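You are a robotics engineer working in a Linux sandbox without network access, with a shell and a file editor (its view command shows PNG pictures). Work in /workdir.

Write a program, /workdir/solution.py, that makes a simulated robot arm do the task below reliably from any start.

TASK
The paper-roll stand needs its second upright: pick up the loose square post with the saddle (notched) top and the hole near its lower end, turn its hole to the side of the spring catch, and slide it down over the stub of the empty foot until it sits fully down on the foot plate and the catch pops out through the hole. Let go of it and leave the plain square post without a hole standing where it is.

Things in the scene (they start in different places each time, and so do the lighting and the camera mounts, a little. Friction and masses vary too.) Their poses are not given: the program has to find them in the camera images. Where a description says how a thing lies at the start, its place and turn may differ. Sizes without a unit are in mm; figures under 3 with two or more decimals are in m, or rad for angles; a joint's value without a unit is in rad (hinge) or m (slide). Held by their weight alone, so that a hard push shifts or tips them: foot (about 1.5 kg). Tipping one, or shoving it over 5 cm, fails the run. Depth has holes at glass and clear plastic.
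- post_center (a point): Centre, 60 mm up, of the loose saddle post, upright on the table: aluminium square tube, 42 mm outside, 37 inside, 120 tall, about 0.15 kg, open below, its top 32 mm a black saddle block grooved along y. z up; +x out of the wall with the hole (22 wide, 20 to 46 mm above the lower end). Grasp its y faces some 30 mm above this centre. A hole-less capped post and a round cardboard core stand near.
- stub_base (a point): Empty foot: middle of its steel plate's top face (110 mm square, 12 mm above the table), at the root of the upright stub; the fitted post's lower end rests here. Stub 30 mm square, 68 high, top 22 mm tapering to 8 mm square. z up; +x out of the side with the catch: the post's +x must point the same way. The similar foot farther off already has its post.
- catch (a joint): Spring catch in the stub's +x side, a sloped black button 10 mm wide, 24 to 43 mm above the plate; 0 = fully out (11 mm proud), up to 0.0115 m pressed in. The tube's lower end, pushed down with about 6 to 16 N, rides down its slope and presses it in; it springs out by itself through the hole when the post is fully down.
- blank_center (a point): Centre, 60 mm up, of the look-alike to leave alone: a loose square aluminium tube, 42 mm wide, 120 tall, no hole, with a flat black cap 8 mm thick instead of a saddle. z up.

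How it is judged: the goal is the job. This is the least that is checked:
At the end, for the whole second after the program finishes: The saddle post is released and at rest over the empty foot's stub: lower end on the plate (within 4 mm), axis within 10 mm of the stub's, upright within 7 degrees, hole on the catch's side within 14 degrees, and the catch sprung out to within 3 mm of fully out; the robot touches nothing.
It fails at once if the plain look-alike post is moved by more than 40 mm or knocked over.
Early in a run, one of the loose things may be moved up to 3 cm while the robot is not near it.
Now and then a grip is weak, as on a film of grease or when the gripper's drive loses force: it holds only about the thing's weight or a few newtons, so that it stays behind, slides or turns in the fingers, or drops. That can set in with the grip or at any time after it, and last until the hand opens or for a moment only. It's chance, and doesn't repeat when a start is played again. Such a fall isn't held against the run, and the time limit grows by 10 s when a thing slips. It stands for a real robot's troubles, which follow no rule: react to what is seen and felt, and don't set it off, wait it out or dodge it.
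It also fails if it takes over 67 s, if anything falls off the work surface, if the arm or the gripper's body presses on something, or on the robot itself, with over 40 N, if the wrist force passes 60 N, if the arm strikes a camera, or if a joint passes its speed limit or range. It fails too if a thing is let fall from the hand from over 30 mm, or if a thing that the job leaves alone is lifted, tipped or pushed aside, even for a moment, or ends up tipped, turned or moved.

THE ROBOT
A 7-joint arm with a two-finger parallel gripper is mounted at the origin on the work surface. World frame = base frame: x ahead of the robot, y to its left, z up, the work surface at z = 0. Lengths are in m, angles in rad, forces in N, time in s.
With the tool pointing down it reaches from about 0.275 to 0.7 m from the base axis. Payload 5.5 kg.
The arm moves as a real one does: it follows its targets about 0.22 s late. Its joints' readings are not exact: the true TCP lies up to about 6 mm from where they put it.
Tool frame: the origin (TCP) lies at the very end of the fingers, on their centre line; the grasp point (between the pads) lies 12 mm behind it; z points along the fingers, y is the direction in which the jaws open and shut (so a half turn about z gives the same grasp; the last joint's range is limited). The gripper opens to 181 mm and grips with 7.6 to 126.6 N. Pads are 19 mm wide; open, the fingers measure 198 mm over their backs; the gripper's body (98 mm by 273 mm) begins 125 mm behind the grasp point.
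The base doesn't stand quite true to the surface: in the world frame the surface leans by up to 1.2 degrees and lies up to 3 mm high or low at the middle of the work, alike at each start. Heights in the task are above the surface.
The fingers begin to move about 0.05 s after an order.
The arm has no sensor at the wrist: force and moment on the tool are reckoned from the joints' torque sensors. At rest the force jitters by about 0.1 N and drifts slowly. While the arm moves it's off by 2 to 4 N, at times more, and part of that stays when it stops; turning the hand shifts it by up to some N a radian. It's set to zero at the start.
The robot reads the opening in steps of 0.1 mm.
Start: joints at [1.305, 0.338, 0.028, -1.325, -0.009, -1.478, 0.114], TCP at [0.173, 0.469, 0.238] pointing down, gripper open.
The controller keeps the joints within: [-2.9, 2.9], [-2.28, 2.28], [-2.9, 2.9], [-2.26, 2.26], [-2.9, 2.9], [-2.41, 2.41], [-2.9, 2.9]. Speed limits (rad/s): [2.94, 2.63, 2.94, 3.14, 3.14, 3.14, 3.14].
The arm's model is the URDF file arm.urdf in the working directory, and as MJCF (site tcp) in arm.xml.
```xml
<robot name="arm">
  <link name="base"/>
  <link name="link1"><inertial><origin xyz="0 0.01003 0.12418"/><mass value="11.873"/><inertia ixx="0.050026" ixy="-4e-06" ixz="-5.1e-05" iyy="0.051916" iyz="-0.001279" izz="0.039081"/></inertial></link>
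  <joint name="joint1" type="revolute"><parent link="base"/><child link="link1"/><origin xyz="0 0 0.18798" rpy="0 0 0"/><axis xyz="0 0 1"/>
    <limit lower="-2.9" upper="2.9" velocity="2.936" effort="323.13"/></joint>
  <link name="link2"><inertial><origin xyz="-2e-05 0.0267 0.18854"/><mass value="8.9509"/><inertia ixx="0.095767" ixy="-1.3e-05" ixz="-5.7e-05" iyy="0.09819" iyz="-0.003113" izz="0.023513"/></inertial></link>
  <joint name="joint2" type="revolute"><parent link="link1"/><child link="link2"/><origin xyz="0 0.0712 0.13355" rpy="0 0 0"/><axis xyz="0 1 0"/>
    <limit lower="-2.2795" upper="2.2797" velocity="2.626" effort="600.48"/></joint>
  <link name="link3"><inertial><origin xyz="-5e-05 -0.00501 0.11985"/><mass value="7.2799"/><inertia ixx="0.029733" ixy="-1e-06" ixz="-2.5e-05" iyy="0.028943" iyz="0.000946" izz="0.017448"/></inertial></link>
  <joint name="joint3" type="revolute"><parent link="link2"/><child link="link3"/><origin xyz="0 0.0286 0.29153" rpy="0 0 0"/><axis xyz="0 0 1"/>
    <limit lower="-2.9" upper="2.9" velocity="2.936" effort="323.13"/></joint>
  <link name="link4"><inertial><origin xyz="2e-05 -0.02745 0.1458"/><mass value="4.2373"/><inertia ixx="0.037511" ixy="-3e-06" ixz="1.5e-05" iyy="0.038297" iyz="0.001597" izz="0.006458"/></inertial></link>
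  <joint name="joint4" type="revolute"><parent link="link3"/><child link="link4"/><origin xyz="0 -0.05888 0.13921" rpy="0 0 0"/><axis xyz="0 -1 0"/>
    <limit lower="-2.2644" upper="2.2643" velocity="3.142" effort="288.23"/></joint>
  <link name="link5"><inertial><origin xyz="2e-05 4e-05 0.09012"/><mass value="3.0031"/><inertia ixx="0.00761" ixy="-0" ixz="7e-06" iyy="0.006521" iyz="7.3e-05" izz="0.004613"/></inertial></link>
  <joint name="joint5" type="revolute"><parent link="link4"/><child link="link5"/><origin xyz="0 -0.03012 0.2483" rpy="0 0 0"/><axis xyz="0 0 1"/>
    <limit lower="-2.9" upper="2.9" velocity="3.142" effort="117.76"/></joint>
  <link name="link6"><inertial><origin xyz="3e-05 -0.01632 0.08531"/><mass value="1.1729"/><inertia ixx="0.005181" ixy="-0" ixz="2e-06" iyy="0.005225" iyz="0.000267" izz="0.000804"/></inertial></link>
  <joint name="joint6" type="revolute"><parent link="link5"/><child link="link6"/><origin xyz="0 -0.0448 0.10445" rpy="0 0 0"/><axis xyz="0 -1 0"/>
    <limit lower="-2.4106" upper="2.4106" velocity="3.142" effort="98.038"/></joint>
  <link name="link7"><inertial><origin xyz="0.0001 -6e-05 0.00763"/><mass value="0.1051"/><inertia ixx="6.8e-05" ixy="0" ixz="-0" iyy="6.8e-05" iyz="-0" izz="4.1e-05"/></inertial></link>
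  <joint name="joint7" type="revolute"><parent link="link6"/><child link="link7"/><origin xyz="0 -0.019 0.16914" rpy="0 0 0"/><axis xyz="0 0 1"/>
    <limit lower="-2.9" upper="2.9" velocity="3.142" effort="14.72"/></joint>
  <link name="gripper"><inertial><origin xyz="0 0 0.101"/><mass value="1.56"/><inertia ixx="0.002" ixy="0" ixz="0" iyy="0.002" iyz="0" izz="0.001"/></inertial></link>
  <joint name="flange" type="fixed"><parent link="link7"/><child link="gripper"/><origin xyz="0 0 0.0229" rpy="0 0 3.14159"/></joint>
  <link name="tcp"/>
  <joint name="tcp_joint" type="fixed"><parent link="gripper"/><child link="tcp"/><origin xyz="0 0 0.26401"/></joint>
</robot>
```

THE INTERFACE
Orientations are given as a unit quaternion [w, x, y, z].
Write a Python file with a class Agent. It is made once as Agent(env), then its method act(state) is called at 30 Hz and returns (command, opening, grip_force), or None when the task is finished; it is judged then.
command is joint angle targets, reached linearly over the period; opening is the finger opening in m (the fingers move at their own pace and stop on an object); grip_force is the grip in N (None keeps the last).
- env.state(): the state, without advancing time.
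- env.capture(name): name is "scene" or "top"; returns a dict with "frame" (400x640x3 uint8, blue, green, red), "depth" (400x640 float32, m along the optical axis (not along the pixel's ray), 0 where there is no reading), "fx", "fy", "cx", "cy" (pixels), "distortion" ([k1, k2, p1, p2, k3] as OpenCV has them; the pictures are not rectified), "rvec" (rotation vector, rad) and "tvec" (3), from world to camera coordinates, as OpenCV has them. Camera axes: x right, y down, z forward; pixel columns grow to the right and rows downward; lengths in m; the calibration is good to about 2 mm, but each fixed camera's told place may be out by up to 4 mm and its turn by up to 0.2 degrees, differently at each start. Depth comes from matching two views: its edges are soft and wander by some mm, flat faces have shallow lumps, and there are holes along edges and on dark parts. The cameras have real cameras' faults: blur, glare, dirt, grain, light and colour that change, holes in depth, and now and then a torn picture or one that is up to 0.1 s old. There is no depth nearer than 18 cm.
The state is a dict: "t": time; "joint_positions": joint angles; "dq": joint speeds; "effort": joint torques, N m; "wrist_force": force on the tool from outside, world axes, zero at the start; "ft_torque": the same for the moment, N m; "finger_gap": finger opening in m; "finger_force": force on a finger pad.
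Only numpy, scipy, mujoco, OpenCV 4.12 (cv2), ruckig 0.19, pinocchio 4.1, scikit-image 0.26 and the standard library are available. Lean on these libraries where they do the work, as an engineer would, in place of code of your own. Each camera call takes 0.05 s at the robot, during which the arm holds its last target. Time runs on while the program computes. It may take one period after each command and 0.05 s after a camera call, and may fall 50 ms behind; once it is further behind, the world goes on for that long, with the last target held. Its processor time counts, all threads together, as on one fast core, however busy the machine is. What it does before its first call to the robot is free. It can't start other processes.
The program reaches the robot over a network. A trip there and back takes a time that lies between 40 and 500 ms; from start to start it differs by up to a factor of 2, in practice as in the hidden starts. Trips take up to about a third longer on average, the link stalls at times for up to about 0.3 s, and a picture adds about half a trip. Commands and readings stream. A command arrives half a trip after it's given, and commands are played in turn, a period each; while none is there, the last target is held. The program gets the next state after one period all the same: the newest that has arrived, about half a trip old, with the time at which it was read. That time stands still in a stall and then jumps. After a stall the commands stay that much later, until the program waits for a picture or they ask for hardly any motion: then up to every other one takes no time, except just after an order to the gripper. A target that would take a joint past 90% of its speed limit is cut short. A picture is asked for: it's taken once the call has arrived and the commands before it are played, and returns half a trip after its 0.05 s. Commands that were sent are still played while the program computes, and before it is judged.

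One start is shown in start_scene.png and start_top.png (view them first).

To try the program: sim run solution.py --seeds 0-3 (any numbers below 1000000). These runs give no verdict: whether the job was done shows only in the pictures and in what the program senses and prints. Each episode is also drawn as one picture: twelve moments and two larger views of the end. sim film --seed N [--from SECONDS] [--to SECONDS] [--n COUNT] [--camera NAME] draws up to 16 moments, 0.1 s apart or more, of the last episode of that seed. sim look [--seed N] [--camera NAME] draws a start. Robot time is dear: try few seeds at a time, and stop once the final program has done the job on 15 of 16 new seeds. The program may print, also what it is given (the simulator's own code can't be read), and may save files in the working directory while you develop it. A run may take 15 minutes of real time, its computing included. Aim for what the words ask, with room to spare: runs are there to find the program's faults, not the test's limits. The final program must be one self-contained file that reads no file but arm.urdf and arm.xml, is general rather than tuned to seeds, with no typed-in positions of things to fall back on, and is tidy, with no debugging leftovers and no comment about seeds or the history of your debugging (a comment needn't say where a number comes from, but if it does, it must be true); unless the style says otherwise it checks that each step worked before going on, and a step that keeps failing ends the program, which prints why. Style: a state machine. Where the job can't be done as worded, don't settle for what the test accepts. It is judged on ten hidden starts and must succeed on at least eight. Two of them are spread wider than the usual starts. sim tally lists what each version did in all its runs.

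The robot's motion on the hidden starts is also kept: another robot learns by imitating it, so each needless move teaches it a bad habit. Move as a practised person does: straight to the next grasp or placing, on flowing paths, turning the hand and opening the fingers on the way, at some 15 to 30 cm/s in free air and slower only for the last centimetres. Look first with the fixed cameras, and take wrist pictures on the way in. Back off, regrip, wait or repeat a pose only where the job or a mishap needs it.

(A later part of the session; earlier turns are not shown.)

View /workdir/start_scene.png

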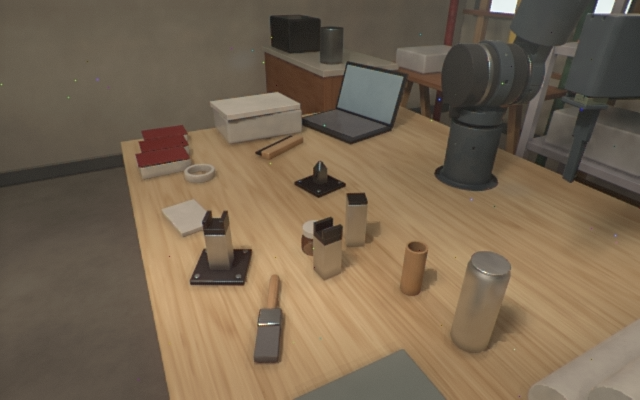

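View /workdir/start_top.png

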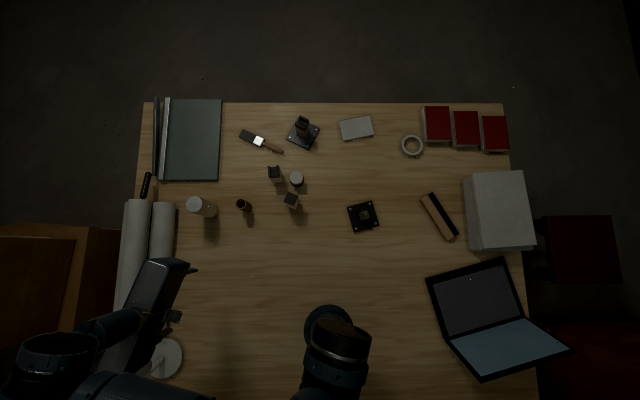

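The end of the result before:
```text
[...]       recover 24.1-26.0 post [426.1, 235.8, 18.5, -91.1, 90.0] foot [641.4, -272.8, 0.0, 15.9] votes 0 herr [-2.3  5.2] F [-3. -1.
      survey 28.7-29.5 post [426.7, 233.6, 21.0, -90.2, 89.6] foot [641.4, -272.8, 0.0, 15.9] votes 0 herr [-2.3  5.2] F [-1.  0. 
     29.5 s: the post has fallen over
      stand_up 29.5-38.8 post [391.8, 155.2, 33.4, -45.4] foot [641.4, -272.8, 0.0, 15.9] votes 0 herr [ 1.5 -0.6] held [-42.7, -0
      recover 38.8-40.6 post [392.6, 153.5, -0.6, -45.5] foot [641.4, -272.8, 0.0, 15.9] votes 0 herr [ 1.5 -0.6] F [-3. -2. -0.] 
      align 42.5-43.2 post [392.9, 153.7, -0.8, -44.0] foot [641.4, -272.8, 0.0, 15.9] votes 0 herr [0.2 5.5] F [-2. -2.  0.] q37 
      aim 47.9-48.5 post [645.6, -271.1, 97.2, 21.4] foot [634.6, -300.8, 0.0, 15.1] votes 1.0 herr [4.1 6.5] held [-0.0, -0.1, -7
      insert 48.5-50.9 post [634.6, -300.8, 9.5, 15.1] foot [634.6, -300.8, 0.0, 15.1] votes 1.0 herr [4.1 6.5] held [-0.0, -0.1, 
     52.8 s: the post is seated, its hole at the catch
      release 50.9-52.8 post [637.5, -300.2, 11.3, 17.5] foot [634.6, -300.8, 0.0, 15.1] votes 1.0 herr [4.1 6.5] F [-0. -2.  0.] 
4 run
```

```bash
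cd /workdir; PYTHONPATH=dev python - <<'E'
from ed import Ed
with Ed() as e:
    e.cut("def arc(","    top = max(needs",'''def arc(start, goal, floor, ceiling):
    """Up, across and down in one sweep, with the corners cut as far as floor(pose) allows.

    Where the arm can't rise high enough on the straight way, the sweep bows towards its base.
    """
    straight = ramp(goal - start - vertical(goal[Z] - start[Z]), TRAVEL)
    scale = np.array([1, 1, 1, 0.04, 0.1, 0])
    done, left = (np.linalg.norm(part * scale, axis=1)
                  for part in (straight, straight[-1] - straight))
    under_way = np.minimum(done, left) > 0.003
    inward = -(start + goal) * (1, 1, 0, 0, 0, 0)
    bulge = np.outer(done * left / (done + left + 1e-9), inward / np.linalg.norm(inward))
    ways = []
    for bow in (0, 0.4, 0.8):
        across = straight + bow * bulge
        limits = np.array([ceiling(pose) for pose in start + across])
        needs = np.where(under_way, [floor(pose) for pose in start + across], -np.inf)
        shortfall = np.max(needs - limits)
        ways.append((shortfall, across, limits, np.minimum(needs, limits)))
        if shortfall < PASS_GAP / 3:
            break
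    _, across, limits, needs = min(ways, key=lambda way: way[0])

''')
    e.rep("SHOULDER_HEIGHT, WRIST_LENGTH, WRIST_REACH = 0.3215, 0.456, 0.780\n","""SHOULDER_HEIGHT, WRIST_LENGTH = 0.3215, 0.456
ARM_LENGTH = 0.779      # shoulder to wrist with the elbow nearly straight
SHOULDER_OFFSET, FOREARM_OFFSET = 0.0998, 0.1528    # sideways, before and after joint 3
""")
    e.rep("        rise = np.sqrt(max(WRIST_REACH ** 2 - wrist[X] ** 2 - wrist[Y] ** 2, 0))","""        offset = abs(SHOULDER_OFFSET - FOREARM_OFFSET * np.exp(1j * pose[SWIVEL]))
        rise = np.sqrt(max(ARM_LENGTH ** 2 + offset ** 2 - wrist[X] ** 2 - wrist[Y] ** 2, 0))""")
    e.rep('''        q, reached = self.arm.solve(pose, self.q)
        if not reached:''','''        self.pose = pose + vertical(min(self.arm.ceiling(pose) - pose[Z], 0))
        q, reached = self.arm.solve(self.pose, self.q)
        if not reached or pose[Z] - self.pose[Z] > HOVER_GAP:''')
    e.rep("        self.pose = pose.copy()\n        for self.q in np.linspace(self.q, q, periods + 1)[1:]:\n            yield self.command()","        for target in np.linspace(self.q, q, periods + 1)[1:]:\n            self.q = target\n            yield self.command()")
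    e.rep("""        return arc(start, goal, lambda pose: skyline.floor(pose, parts) + PASS_GAP,
                   self.arm.ceiling)""","""        # Should the post stay behind, the fingertips must be over its top before they move off.
        lowest = POST_HEIGHT + LOOK_GAP
        return arc(start, goal, lambda pose: max(skyline.floor(pose, parts) + PASS_GAP, lowest),
                   self.arm.ceiling)""")
    e.rep("    def step_to(",'''    def wait_for(self, condition, seconds):
        """Hold until a condition is met (True), or until the readings are that much newer."""
        deadline = self.state["t"] + seconds
        while not condition() and self.state["t"] < deadline:
            yield self.command()
        return condition()

    def step_to(''')
    e.cut("    def set_down(","    def rise_to",'''    def set_down(self, goal, free_height):
        """Lower the held post on to its rest; False if it is lost or stopped well short."""
        rest = np.array(self.state["wrist_force"])

        def short():
            return self.arm.hand(self.state["joint_positions"]).p[Z] - goal[Z]

        def trouble():
            push = np.linalg.norm(self.state["wrist_force"] - rest)
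            return push > BLOCKED_FORCE or not self.gripping()

        for pose in drop_in(self.pose, goal, PRESS, free_height):
            if trouble():
                break
            self.grip = SEATING_GRIP if pose[Z] < goal[Z] + 0.008 else GRIP_FORCE
            yield from self.step_to(pose)
        yield from self.wait_for(lambda: trouble() or short() < PRESS_DEPTH + 0.003, 1.2)
        if short() < 0.012:
            return True
        self.grip = GRIP_FORCE
        return False

''')
    e.cut("    def close_fingers","    def open_fingers",'''    def close_fingers(self):
        """Close on the post; True once the fingers press firmly on something of its width."""
        yield from self.hold(0.13)
        for _ in range(3):
            self.opening, self.grip = 0.0, GRIP_FORCE
            yield from self.wait_for(lambda: self.state["finger_gap"] < 2 * POST_HALF + 0.004, 1.8)
            if (yield from self.wait_for(
                    lambda: self.gripping() and self.state["finger_force"] > 0.7 * GRIP_FORCE, 0.3)):
                return True
            if not self.gripping():
                break
            self.report("the grip is weak; gripping again")
            self.opening = 2 * POST_HALF + 0.008
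            yield from self.wait_for(lambda: not self.gripping(), 1.2)
        return False

''')
    e.rep('''            self.report("the post caught on its way down")
            return self.carry''','''            self.report("the post caught or slipped on its way down")
            return self.carry if self.gripping() else self.recover''')
    e.rep("np.radians(14)","np.pi / 6")
    e.cut('''        if self.held is not None:
            self.post = self.hand_at''',"        view, hand = yield from self.look()\n        post = self.standing_post",'''        near_foot = horizontal_distance(self.pose, self.foot.p) < 0.1
        highest_rest = TAPER_START if near_foot else 0
        if self.held is not None:
            self.post = self.hand_at(self.pose) @ self.held
            self.post.p[Z] = min(self.post.p[Z], highest_rest)
        yield from self.open_fingers()
        yield from self.rise_to(highest_rest + POST_HEIGHT + PASS_GAP)
''')
    e.rep("        self.post, self.hole_votes = None, 0\n        yield from self.sweep_to(self.home)","        yield from self.sweep_to(self.home)")
    e.rep('''    if top > max(start[Z], goal[Z]) or not under_way.any():
        earliest_fall = len(up)
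    else:
        earliest_fall = 0
''','')
    e.rep("max(earliest_fall, lead","max(len(up), lead")
E
awk 'length>100{print FILENAME": "FNR}' solution.py; sed -n '/^class Agent/,$p' solution.py
```

```text
solution.py: 840
solution.py: 1026
class Agent:
    """Each state is a generator that yields one command per period and returns the next state."""

    def __init__(self, env):
        self.env = env
        self.arm = Arm()
        self.cameras = {}
        self.state = self.q = self.pose = self.home = self.opening = None
        self.grip = GRIP_FORCE
        self.hand_error = np.zeros(3)   # the TCP as seen less the TCP by the joint readings
        self.clutter = None             # points on everything but the post
        self.foot = self.post = None
        self.held = None                # the post's frame in the hand's, while it is gripped
        self.hole_votes = 0             # the evidence that self.post's +x is the hole's side
        self.commands = self.run()

    def act(self, state):
        self.state = state
        return next(self.commands, None)

    def run(self):
        self.q = np.array(self.state["joint_positions"], float)
        self.opening = self.state["finger_gap"]
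        visits, step = Counter(), self.survey
        try:
            while step is not None:
                name = step.__name__
                visits[name] += 1
                if visits[name] > MAX_VISITS:
                    raise Failure(f"'{name}' was tried {MAX_VISITS} times without success")
                step = yield from step()
        except Failure as reason:
            print(f"Stopped: {reason}.")

    def report(self, message):
        print(f"{self.state['t']:5.1f} s: {message}")

    # Moving and sensing.

    def command(self):
        return self.q.copy(), self.opening, self.grip

    def hold(self, seconds):
        for _ in range(round(seconds / DT)):
            yield self.command()

    def wait_for(self, condition, seconds):
        """Hold until a condition is met (True), or until the readings are that much newer."""
        deadline = self.state["t"] + seconds
        while not condition() and self.state["t"] < deadline:
            yield self.command()
        return condition()

    def step_to(self, pose):
        """One period's move, or several if it would be too fast for a joint."""
        self.pose = pose + vertical(min(self.arm.ceiling(pose) - pose[Z], 0))
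        q, reached = self.arm.solve(self.pose, self.q)
        if not reached or pose[Z] - self.pose[Z] > HOVER_GAP:
            raise Failure("the hand's path leaves the arm's reach")
        periods = max(int(np.ceil(np.max(np.abs(q - self.q) / JOINT_STEP))), 1)
        for target in np.linspace(self.q, q, periods + 1)[1:]:
            self.q = target
            yield self.command()

    def follow(self, path, trouble=lambda: False, braking=0.25):
        """Follow a path to its end (True), or brake along it as soon as there is trouble."""
        for index, pose in enumerate(path):
            yield from self.step_to(pose)
            if trouble():
                for at in index + np.cumsum(np.linspace(1, 0, round(braking / DT) + 1)[1:]):
                    yield from self.step_to(
                        np.array([np.interp(at, np.arange(len(path)), c) for c in path.T]))
                return False
        return True

    def reach_down(self, path):
        """Follow a path down with open fingers; False if they meet something."""
        rest = np.array(self.state["wrist_force"])
        return (yield from self.follow(
            path, lambda: np.linalg.norm(self.state["wrist_force"] - rest) > 15, 0))

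    def sweep(self, start, goal, held):
        """The path between two poses over the things on the surface."""
        things = self.clutter
        if held is not None:
            parts = [*hand_parts(2 * POST_HALF, 0.04), (held.outer(POST_OUTLINE), 0.04)]
        else:
            parts = hand_parts(self.opening, 0.05)
            if self.post is not None:
                things = np.vstack([things, self.post.outer(POST_OUTLINE)])
        skyline = Skyline(things - self.hand_error)
        # Should the post stay behind, the fingertips must be over its top before they move off.
        lowest = POST_HEIGHT + LOOK_GAP
        return arc(start, goal, lambda pose: max(skyline.floor(pose, parts) + PASS_GAP, lowest),
                   self.arm.ceiling)

    def sweep_to(self, goal):
        """Sweep to a pose; False if the post slips out of the fingers on the way."""
        return (yield from self.follow(self.sweep(self.pose, goal, self.held),
                                       lambda: self.held is not None and not self.gripping()))

    def set_down(self, goal, free_height):
        """Lower the held post on to its rest; False if it is lost or stopped well short."""
        rest = np.array(self.state["wrist_force"])

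        def short():
            return self.arm.hand(self.state["joint_positions"]).p[Z] - goal[Z]

        def trouble():
            push = np.linalg.norm(self.state["wrist_force"] - rest)
            return push > BLOCKED_FORCE or not self.gripping()

        for pose in drop_in(self.pose, goal, PRESS, free_height):
            if trouble():
                break
            self.grip = SEATING_GRIP if pose[Z] < goal[Z] + 0.008 else GRIP_FORCE
            yield from self.step_to(pose)
        yield from self.wait_for(lambda: trouble() or short() < PRESS_DEPTH + 0.003, 1.2)
        if short() < 0.012:
            return True
        self.grip = GRIP_FORCE
        return False

    def rise_to(self, height):
        height = min(height, self.arm.ceiling(self.pose))
        yield from self.follow(line(self.pose, self.pose + vertical(max(height - self.pose[Z], 0)),
                                    TRAVEL))

    def capture(self, name):
        shot = self.env.capture(name)
        self.state = self.env.state()
        if name not in self.cameras:
            self.cameras[name] = Camera(shot)
        return View(self.cameras[name], shot)

    def look(self):
        """A scene picture once the arm is at rest, and where the hand should be in it."""
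        yield from self.hold(SETTLE_TIME)
        view = self.capture("scene")
        hand = self.arm.hand(self.state["joint_positions"])
        return view, Frame(hand.p + self.hand_error, hand.R)

    def hand_at(self, pose):
        """The hand's frame at a pose, as the scene camera would see it."""
        return Frame(pose[:3] + self.hand_error, hand_frame(pose).R)

    def gripping(self):
        return abs(self.state["finger_gap"] - 2 * POST_HALF) < 0.004

    def close_fingers(self):
        """Close on the post; True once the fingers press firmly on something of its width."""
        yield from self.hold(0.13)
        for _ in range(3):
            self.opening, self.grip = 0.0, GRIP_FORCE
            yield from self.wait_for(lambda: self.state["finger_gap"] < 2 * POST_HALF + 0.004, 1.8)
            if (yield from self.wait_for(
                    lambda: self.gripping() and self.state["finger_force"] > 0.7 * GRIP_FORCE, 0.3)):
                return True
            if not self.gripping():
                break
            self.report("the grip is weak; gripping again")
            self.opening = 2 * POST_HALF + 0.008
            yield from self.wait_for(lambda: not self.gripping(), 1.2)
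        return False

    def open_fingers(self):
        self.opening, self.held = max(self.opening, RELEASE_OPENING), None
        yield from self.hold(0.13)

    # What is known about the things.

    def on_stub(self, post):
        return horizontal_distance(post.p, self.foot.p) < POST_HALF

    def seated(self, post):
        return (self.on_stub(post) and post.p[Z] < PLATE_TOP + SEAT_TOLERANCE
                and self.faces_catch(post))

    def faces_catch(self, post):
        return self.hole_votes > 0 and abs(wrap(post.yaw - self.foot.yaw)) < np.pi / 6

    def track_post(self, post, view):
        """Take a new sighting of the post, keeping its +x on the side the evidence favours."""
        if self.post is not None and post.R[:, X] @ self.post.R[:, X] < 0:
            post = post.turned(np.pi)
        if not (self.on_stub(post) and post.p[Z] < STUB_TOP):
            self.hole_votes += hole_vote(view, post)
        if self.hole_votes < 0:
            post, self.hole_votes = post.turned(np.pi), -self.hole_votes
        self.post = post

    def standing_post(self, views, below):
        """The loose saddle post, if it rests on the stub or stands on the surface or the plate."""
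        post = self.post_on_stub(views[0], below) if self.clutter is not None else None
        if post is not None and self.on_stub(post):
            return post
        self.hole_votes = 0
        tops = [top for top in uprights(views, GROOVE_FLOOR - 0.004, below)
                if abs(top[Z] - POST_HEIGHT - PLATE_TOP / 2) < 0.016]
        for post in saddle_posts(views, tops):
            if post.p[Z] < PLATE_TOP / 2 or horizontal_distance(post.p, self.foot.p) < 0.08:
                return post
        return None

    def refit_post(self, view, guess, shape=saddle_distance, spin=(Z,)):
        """The post near where it should be, or None. It counts as plumb unless it clearly leans."""
        points = view.around(guess.p, 0.12, max(guess.p[Z] - 0.03, 2 * PLATE_TOP), 1)
        inner = guess.inner(points)
        points = points[(np.hypot(inner[:, X], inner[:, Y]) < 0.045)
                        & (inner[:, Z] < POST_HEIGHT + 0.006)
                        & ((foot_distance(self.foot.inner(points)) > 0.005)
                           | (np.abs(saddle_distance(inner)) < 0.003))]
        post, cost, _ = fit(shape, [points], Frame(guess.p, rotation(guess.yaw)), spin)
        leaning, leaning_cost, _ = fit(shape, [points], guess, (X, Y, *spin))
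        if leaning.R[Z, Z] < np.cos(0.05) and leaning_cost < 0.75 * cost:
            inner = leaning.inner(points)
            ends = np.percentile(inner[on_walls(inner), Z], [1, 99])
            post = Frame(leaning.outer((0, 0, ends.mean() - POST_HEIGHT / 2)), leaning.R)
            cost = leaning_cost
        on_head = np.abs(saddle_distance(between(post.inner(points), GROOVE_FLOOR, 1))) < 0.003
        head_seen = self.held is not None or on_head.sum() >= 10
        return post if cost < GOOD_FIT and head_seen else None

    def post_on_stub(self, view, below):
        """The post wherever it rests on the stub, seated or hung up and leaning, or None."""
        points = view.around(self.foot.p, 0.08, 2 * PLATE_TOP, below)
        points = points[foot_distance(self.foot.inner(points)) > 0.004]
        if len(between(points, STUB_TOP, below)) < 40:
            return None
        rests = [(0, 0, height) for height in np.arange(PLATE_TOP, TAPER_START + 0.01, 0.008)]
        rests += product(np.arange(4) * np.pi / 2, (0.2, 0.43), (0.038, 0.05, 0.062))
        guesses = [Frame(self.foot.p + (0, 0, height),
                         self.foot.R @ rotation(towards, lean) @ rotation(spin - towards))
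                   for (towards, lean, height), spin in product(rests, np.arange(4) * np.pi / 4)]
        guesses.sort(key=lambda guess: misfit(saddle_distance(guess.inner(points[::2])) / 2))
        posts = [post for post in (self.refit_post(view, guess) for guess in guesses[:2]) if post]
        posts += [post.turned(np.pi / 2) for post in posts]
        if self.post is not None and self.hole_votes:
            # The stub keeps the post from making a quarter turn.
            posts = [post for post in posts if abs(post.R[:, X] @ self.post.R[:, X]) > 0.6]
        return min(posts, key=lambda post: misfit(saddle_distance(post.inner(points))),
                   default=None)

    def sight_held_post(self, view, hand):
        """Measure the raised post, and with it the hand; False if it isn't found in the fingers."""
        expected = hand @ self.held
        start = search_nearby(view, expected, (0.03, 0.07), 0.018, (0,))

        def post_and_fingers(points):
            fingers = finger_distance(self.held.outer(points), 2 * POST_HALF)
            return np.minimum(saddle_distance(points), fingers)

        post = self.refit_post(view, start, post_and_fingers, spin=())
        if post is None:
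            return False
        # The fingers hide the post's top, so a slide through them shows best at its lower end.
        points = view.around(post.p, 0.1, max(post.p[Z] - 0.03, 2 * PLATE_TOP), 1)
        points = post.inner(points[foot_distance(self.foot.inner(points)) > 0.005])
        lower_end = post.outer((0, 0, np.percentile(points[on_walls(points), Z], 2) - RIM_EROSION))
        if abs(lower_end[Z] - expected.p[Z]) > 0.008:
            post = Frame(lower_end, post.R)
        else:
            post.p[Z] = (post.p[Z] + expected.p[Z]) / 2

        gripped = self.held.inner(np.zeros(3))
        error = (post.outer(gripped) - expected.outer(gripped)) * (1, 1, 0)
        self.hand_error = self.hand_error + error
        self.post = expected
        self.track_post(post, view)
        self.held = Frame(hand.p + error, hand.R).inverse() @ self.post
        return True

    def note_grip(self):
        """Reckon where the post sits in the fingers, whose flat pads have squared it up."""
        held = self.hand_at(self.pose).inverse() @ self.post
        across = max((held.R[:, X], held.R[:, Y]), key=lambda axis: abs(axis[Y]))
        square = Rotation.align_vectors([(0, np.sign(across[Y]), 0)], [across])[0].as_matrix()
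        self.held = Frame(held.p, square @ held.R)

    def note_clutter(self, views, below):
        points = between(np.vstack([view.points for view in views]), 0.008, below)
        points = np.vstack([np.empty((0, 3)), *clusters(points)])[::2]
        points = points[capped_distance(self.post.inner(points)) > 0.014]
        self.clutter = points if self.clutter is None else np.vstack([self.clutter, points])

    # Planning.

    def nearest_turn(self, pose, period):
        """The reachable poses that differ from a pose by whole periods of yaw, nearest first."""
        yaw = self.pose[YAW] + wrap(pose[YAW] - self.pose[YAW], period)
        turns = [np.array([*pose[:3], yaw + k * period, *pose[PITCH:]]) for k in (0, -1, 1, -2, 2)]
        return [swung for swung in map(self.arm.reach, turns) if swung is not None]

    def within_range(self, pose):
        """A pose near the present one, with the elbow swung anew only if it must be, or None."""
        return pose if self.arm.solve(pose, self.q, margin=0.06)[1] else self.arm.reach(pose)

    def pose_holding(self, post, plumb_hand=False):
        """The hand pose, nearest in yaw to the present one, that puts the held post at a frame.

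        With plumb_hand, a post that leans in the fingers is left leaning.
        """
        hand = post @ self.held.inverse()
        yaw = self.pose[YAW] + wrap(hand.yaw - self.pose[YAW])
        pitch = 0.0 if plumb_hand else hand.pitch
        position = post.p - rotation(yaw, pitch) @ self.held.p - self.hand_error
        return np.array([*position, yaw, pitch, self.pose[SWIVEL]])

    def over_stub(self, height, yaw):
        return Frame(self.foot.p + (0, 0, height), rotation(yaw))
< truncated lines 313-338 >
...:
            yaw = self.post.yaw + quarter * np.pi / 2
            forward, sideways, _ = axis @ rotation(yaw)
            lean = np.arcsin(forward)
            for share in (1, 0.5, 0) if abs(lean) > 0.05 else (1,):
                wanted = self.grasp_pose(yaw, share * lean)
                crowding = max(0.007 - self.widest_opening(wanted)[1], 0)
                drawback = 10 * (quarter % 2) + 5000 * crowding + 60 * abs(sideways) + 8 * (1 - share)
                if drawback < min((cost for cost, _ in options), default=np.inf):
                    options += [(drawback + effort(pose, lean), pose)
                                for pose in self.nearest_turn(wanted, 2 * np.pi)]
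        if not options:
            raise Failure("the post is out of reach")
        return min(options, key=lambda option: option[0])[1]

    def widest_opening(self, pose):
        """The opening that shares the room between the post and its neighbours, and that room."""
        hand = hand_frame(pose)
        near = self.clutter[horizontal_distance(self.clutter, hand.p) < 0.2]
        near = hand.inner(near - self.hand_error) + (0, 0, 0.003)
        rooms = [(min(gap / 2 - POST_HALF, finger_distance(near, gap).min(initial=1)), gap)
                 for gap in np.arange(0.05, 0.097, 0.002)]
        room, gap = max(rooms)
        return gap, room

    def free_spots(self, skyline):
        """The bare spots that the scene camera sees and the arm reaches easily, nearest first."""
        spots = np.array([rotation(bearing)[:, X] * radius for radius, bearing
                          in product(np.arange(0.38, 0.6, 0.04), np.arange(-0.9, 0.9, 0.08))])
        free = (skyline.highest(spots, 0.05) == 0) & (skyline.highest(spots, 0.1) < 0.03)
        for share in np.arange(0.04, 0.4, 0.02):
            sight = spots + share * (self.cameras["scene"].frame.p - spots)
            free &= skyline.highest(sight, 0.03) < sight[:, Z] + 0.02
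        return sorted(spots[free], key=lambda spot: horizontal_distance(spot, self.post.p))

    def plan_stand_up(self):
        """Choose (opening, pick pose, place pose) for the post that lies on its side.

        The hand leans towards the saddle to pick the post up, and the other way once it stands.
        Where it has no room for that, it takes the post from above and lays it where it has.
        """
        skyline = Skyline(self.clutter - self.hand_error)
        spots = self.free_spots(skyline)
        axis = self.post.R[:, Z]
        heading, lean = np.arctan2(axis[Y], axis[X]), np.arccos(axis[Z])
        tips = self.post.outer((0, 0, POST_HEIGHT / 2)) - self.hand_error
        tilts = (0.8, 0.95, 0.6, 0.0)

        def clear(pose, gap):
            return skyline.floor(pose, hand_parts(gap, 0.012)) < pose[Z] - 0.006

        def places(pick, tilt, side):
            """Poses just above a spot; the arm has most freedom leaning across its reach."""
            for spot, turn in product(spots, (0, -0.4, 0.4, -np.pi, np.pi)):
                across = np.arctan2(spot[Y], spot[X]) + np.pi / 2
                yaw = pick[YAW] + wrap(across - pick[YAW], np.pi) + turn
                if tilt:
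                    place = np.array([*spot[:2], POST_HEIGHT / 2, yaw, side * (tilt - lean), 0])
                    roomy = clear(place, RELEASE_OPENING)
                else:
                    place = np.array([*spot[:2], POST_HALF, yaw, side * (np.pi / 2 - lean), 0])
                    roomy = (clear(np.array([*place[:PITCH], side * tilts[0], 0]), 0.11)
                             and skyline.highest(spot[None], 0.08)[0] == 0)
                if roomy:
                    yield self.arm.reach(place + vertical(SET_DOWN_GAP))

        for tilt, gap, side in product(tilts, (0.085, 0.066, 0.056), (1, -1)):
            wanted = np.array([*tips, heading + (side < 0) * np.pi, side * tilt, 0])
            for pick in self.nearest_turn(wanted, 2 * np.pi) if clear(wanted, gap) else ():
                q = self.arm.try_out(self.sweep(self.pose, pick, None), self.q)
                held = self.hand_at(pick).inverse() @ self.post
                for place in islice(places(pick, tilt, side), 12 if q is not None else 0):
                    if place is not None and self.arm.try_out(
                            self.sweep(pick, place, held), q) is not None:
                        return gap, pick, place
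        raise Failure("the fallen post lies where the hand can't take it")

    # The states of a run without mishap.

    def survey(self):
        """Find the foot, the post and everything else with both cameras."""
        yield self.command()
        if self.home is None:
            self.cameras.clear()
        views = [self.capture("scene"), self.capture("top")]
        if self.home is None:
            self.arm.surface = plane_frame(np.mean([v.camera.plane for v in views], axis=0))
            self.pose = self.arm.pose(self.q)
        below = self.pose[Z] - 0.015
        stubs = [top for top in uprights(views, 0.05, below) if abs(top[Z] - STUB_TOP) < 0.012]
        self.foot = find_foot(views, stubs) or self.foot
        if self.foot is None:
            self.report("the empty foot or its catch wasn't made out; looking again")
            return self.survey
        post = self.standing_post(views, below)
        if post is None and self.clutter is not None:
            self.post, self.hole_votes = find_fallen(views, self.clutter), 0
            if self.post is not None:
                return self.stand_up
        if post is None:
            self.report("the saddle post wasn't made out; looking again")
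            return self.survey
        self.track_post(post, views[0])
        self.note_clutter(views, below)
        if self.home is None:
            self.home = self.pose.copy()
        return self.release if self.seated(self.post) else self.approach

    def approach(self):
        """Bring the open fingers to just above the post."""
        goal = self.choose_grasp()
        self.opening = self.widest_opening(goal)[0]
        goal[:3] = self.post.outer((0, 0, POST_HEIGHT)) - self.hand_error
        goal[Z] = self.post.outer(POST_OUTLINE)[:, Z].max() + LOOK_GAP
        yield from self.sweep_to(goal)
        return self.align

    def align(self):
        """Measure the post, which may have been moved, and the fingers in one picture."""
        view, hand = yield from self.look()
        below = hand.p[Z] - 0.004
        post = self.refit_post(view, self.post)
        if post is None or horizontal_distance(post.p, self.post.p) > 0.004:
            post = self.refit_post(view, search_nearby(
                view, self.post, (0.07, POST_HEIGHT + 0.003), 0.037, (0, -0.25, 0.25)))
        if post is None:
            self.report("the post isn't under the hand")
            return self.recover
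        self.track_post(post, view)
        self.note_clutter([view], below - 0.004)

        gap = self.state["finger_gap"]
        points = view.around(hand.p, gap / 2 + 0.03, hand.p[Z] + 0.008, hand.p[Z] + 0.068)
        fingers, cost, _ = fit(lambda p: finger_distance(p, gap), [points], hand, (), (X, Y))
        if cost > 1.5 * GOOD_FIT:
            self.report("the fingers weren't made out; looking again")
            return self.align
        self.hand_error = self.hand_error + fingers.p - hand.p
        return self.grasp

    def grasp(self):
        goal = self.within_range(self.grasp_pose(self.pose[YAW], self.pose[PITCH]))
        if goal is None:
            return self.approach
        self.opening, room = self.widest_opening(goal)
        if room < 0.004:
            self.report("there is no room for the fingers beside these faces")
            return self.approach
        far_off = horizontal_distance(goal, self.pose) > room / 2
        path = drop_in(self.pose, goal, DESCEND, 0.003 if far_off else 0.025)
        if not (yield from self.reach_down(path)):
            self.report("the fingers met something on the way down")
            return self.recover
        if not (yield from self.close_fingers()):
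            self.report("the fingers didn't get a firm hold")
            return self.recover
        self.note_grip()
        if self.on_stub(self.post) and self.faces_catch(self.post):
            return self.insert
        return self.carry

    def carry(self):
        """Take the post to just above the stub, turning its hole to the catch on the way."""
        yaw, period = self.foot.yaw, 2 * np.pi
        if not self.hole_votes:
            # The hole's side is still unknown: arrive with an x face in the camera's sight.
            eye = self.cameras["scene"].frame.p - self.foot.p
            aside = wrap(yaw - np.arctan2(eye[Y], eye[X]), np.pi)
            yaw += np.clip(aside, -0.95, 0.95) - aside
            period = np.pi
        hovers = [self.over_stub(STUB_TOP + HOVER_GAP, yaw + turn)
                  for turn in np.arange(0, 2 * np.pi, period)]
        for plumb_hand in (False, True):
            goals = [goal for hover in hovers for goal
                     in self.nearest_turn(self.pose_holding(hover, plumb_hand), 2 * np.pi)]
            if goals:
                break
        else:
            raise Failure("the foot is out of reach")
        goal = min(goals, key=lambda g: abs(g[YAW] - self.pose[YAW]) + 3 * abs(g[SWIVEL]))
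        if not (yield from self.sweep_to(goal)):
            self.report("the post slipped out of the fingers")
            return self.recover
        return self.aim

    def aim(self):
        """Measure the held post and the stub in one picture."""
        view, hand = yield from self.look()
        if not self.gripping():
            self.report("the post slipped out of the fingers")
            return self.recover
        foot, cost, _ = fit_foot([view], self.foot)
        if cost > GOOD_FIT or horizontal_distance(foot.p, self.foot.p) > 0.005:
            stubs = [top for top in uprights([view], 0.05, STUB_TOP + 0.004)
                     if horizontal_distance(top, self.foot.p) < 0.05]
            fits = [fit_foot([view], Frame(top * (1, 1, 0), self.foot.R)) for top in stubs]
            foot, cost, _ = min([(foot, cost, None), *fits], key=lambda entry: entry[1])
        if cost < GOOD_FIT:
            moved = horizontal_distance(foot.p, self.foot.p) > 0.005
            self.foot = foot if moved else Frame((foot.p + self.foot.p) / 2, self.foot.R)
        if not self.sight_held_post(view, hand):
            self.report("the post wasn't made out in the fingers; looking again")
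            return self.aim
        if not self.hole_votes or abs(wrap(self.post.yaw - self.foot.yaw)) > np.pi / 4:
            self.report("turning the hole to the catch")
            return self.carry
        return self.insert

    def insert(self):
        """Slide the post down the stub and over the catch until it presses on the plate."""
        seat = self.over_stub(PLATE_TOP - PRESS_DEPTH, self.foot.yaw)
        free_height = max(self.post.p[Z] - STUB_TOP, 0.002)
        goal = self.within_range(self.pose_holding(seat))
        if goal is None:
            # The arm can't reach far enough to right a post that leans in the fingers. Its lower
            # end is put on the taper, and it swings upright between the pads on the way down.
            entry = self.over_stub(min(self.post.p[Z], TAPER_START + 0.006), self.foot.yaw)
            goal = self.within_range(self.pose_holding(entry, plumb_hand=True))
            if goal is None:
                return self.carry
            yield from self.follow(drop_in(self.pose, goal, PRESS, free_height))
            swing = rotation(0, (seat @ self.held.inverse()).pitch)
            self.held = Frame(PAD_CENTRE - swing @ PAD_CENTRE, swing) @ self.held
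            goal, free_height = self.pose_holding(seat, plumb_hand=True), 0.02
        if not (yield from self.set_down(goal, free_height)):
            self.report("the post caught or slipped on its way down")
            return self.carry if self.gripping() else self.recover
        self.post = seat
        return self.release

    def release(self):
        """Let go, lift the fingers clear and confirm that the post is seated."""
        yield from self.open_fingers()
        yield from self.rise_to(CATCH_TOP + POST_HEIGHT + LOOK_GAP)
        view, hand = yield from self.look()
        post = self.post_on_stub(view, hand.p[Z] - 0.008)
        if post is None:
            self.report("the post isn't seen on the stub")
            return self.recover
        self.track_post(post, view)
        if not self.seated(self.post):
            self.report(f"the post is {1000 * (post.p[Z] - PLATE_TOP):.0f} mm above the plate")
            return self.approach
        self.report("the post is seated, its hole at the catch")
        return None

    # The states that deal with mishaps.

    def recover(self):
        """Open the hand, lift it clear and look for the post from there."""
        near_foot = horizontal_distance(self.pose, self.foot.p) < 0.1
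        highest_rest = TAPER_START if near_foot else 0
        if self.held is not None:
            self.post = self.hand_at(self.pose) @ self.held
            self.post.p[Z] = min(self.post.p[Z], highest_rest)
        yield from self.open_fingers()
        yield from self.rise_to(highest_rest + POST_HEIGHT + PASS_GAP)
        view, hand = yield from self.look()
        post = self.standing_post([view], hand.p[Z] - 0.008)
        if post is None:
            return self.withdraw
        self.track_post(post, view)
        return self.release if self.seated(self.post) else self.approach

    def withdraw(self):
        """Take the arm back out of both cameras' way."""
        yield from self.sweep_to(self.home)
        yield from self.hold(SETTLE_TIME)
        return self.survey

    def stand_up(self):
        """Pick up the post that has fallen over and stand it on a free spot."""
        self.report("the post has fallen over")
        self.opening = 0.085
        self.opening, pick, place = self.plan_stand_up()
        above = pick + vertical(2 * POST_HALF)
        yield from self.sweep_to(above)
        if not ((yield from self.reach_down(line(above, pick, PRESS)))
                and (yield from self.close_fingers())):
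            self.report("the fingers didn't get a firm hold")
            return self.recover
        self.note_grip()
        if not (yield from self.sweep_to(place)):
            self.report("the post slipped out of the fingers")
            return self.recover
        if (hand_frame(place) @ self.held).R[Z, Z] > 0.5:
            view, hand = yield from self.look()
            self.sight_held_post(view, hand)
            post = self.hand_at(self.pose) @ self.held
            goal = self.pose_holding(Frame((*post.p[:2], -PRESS_DEPTH), rotation(post.yaw)))
        else:
            goal = place + vertical(-SET_DOWN_GAP - PRESS_DEPTH)
        yield from self.set_down(goal, 0.015)
        return self.recover
```

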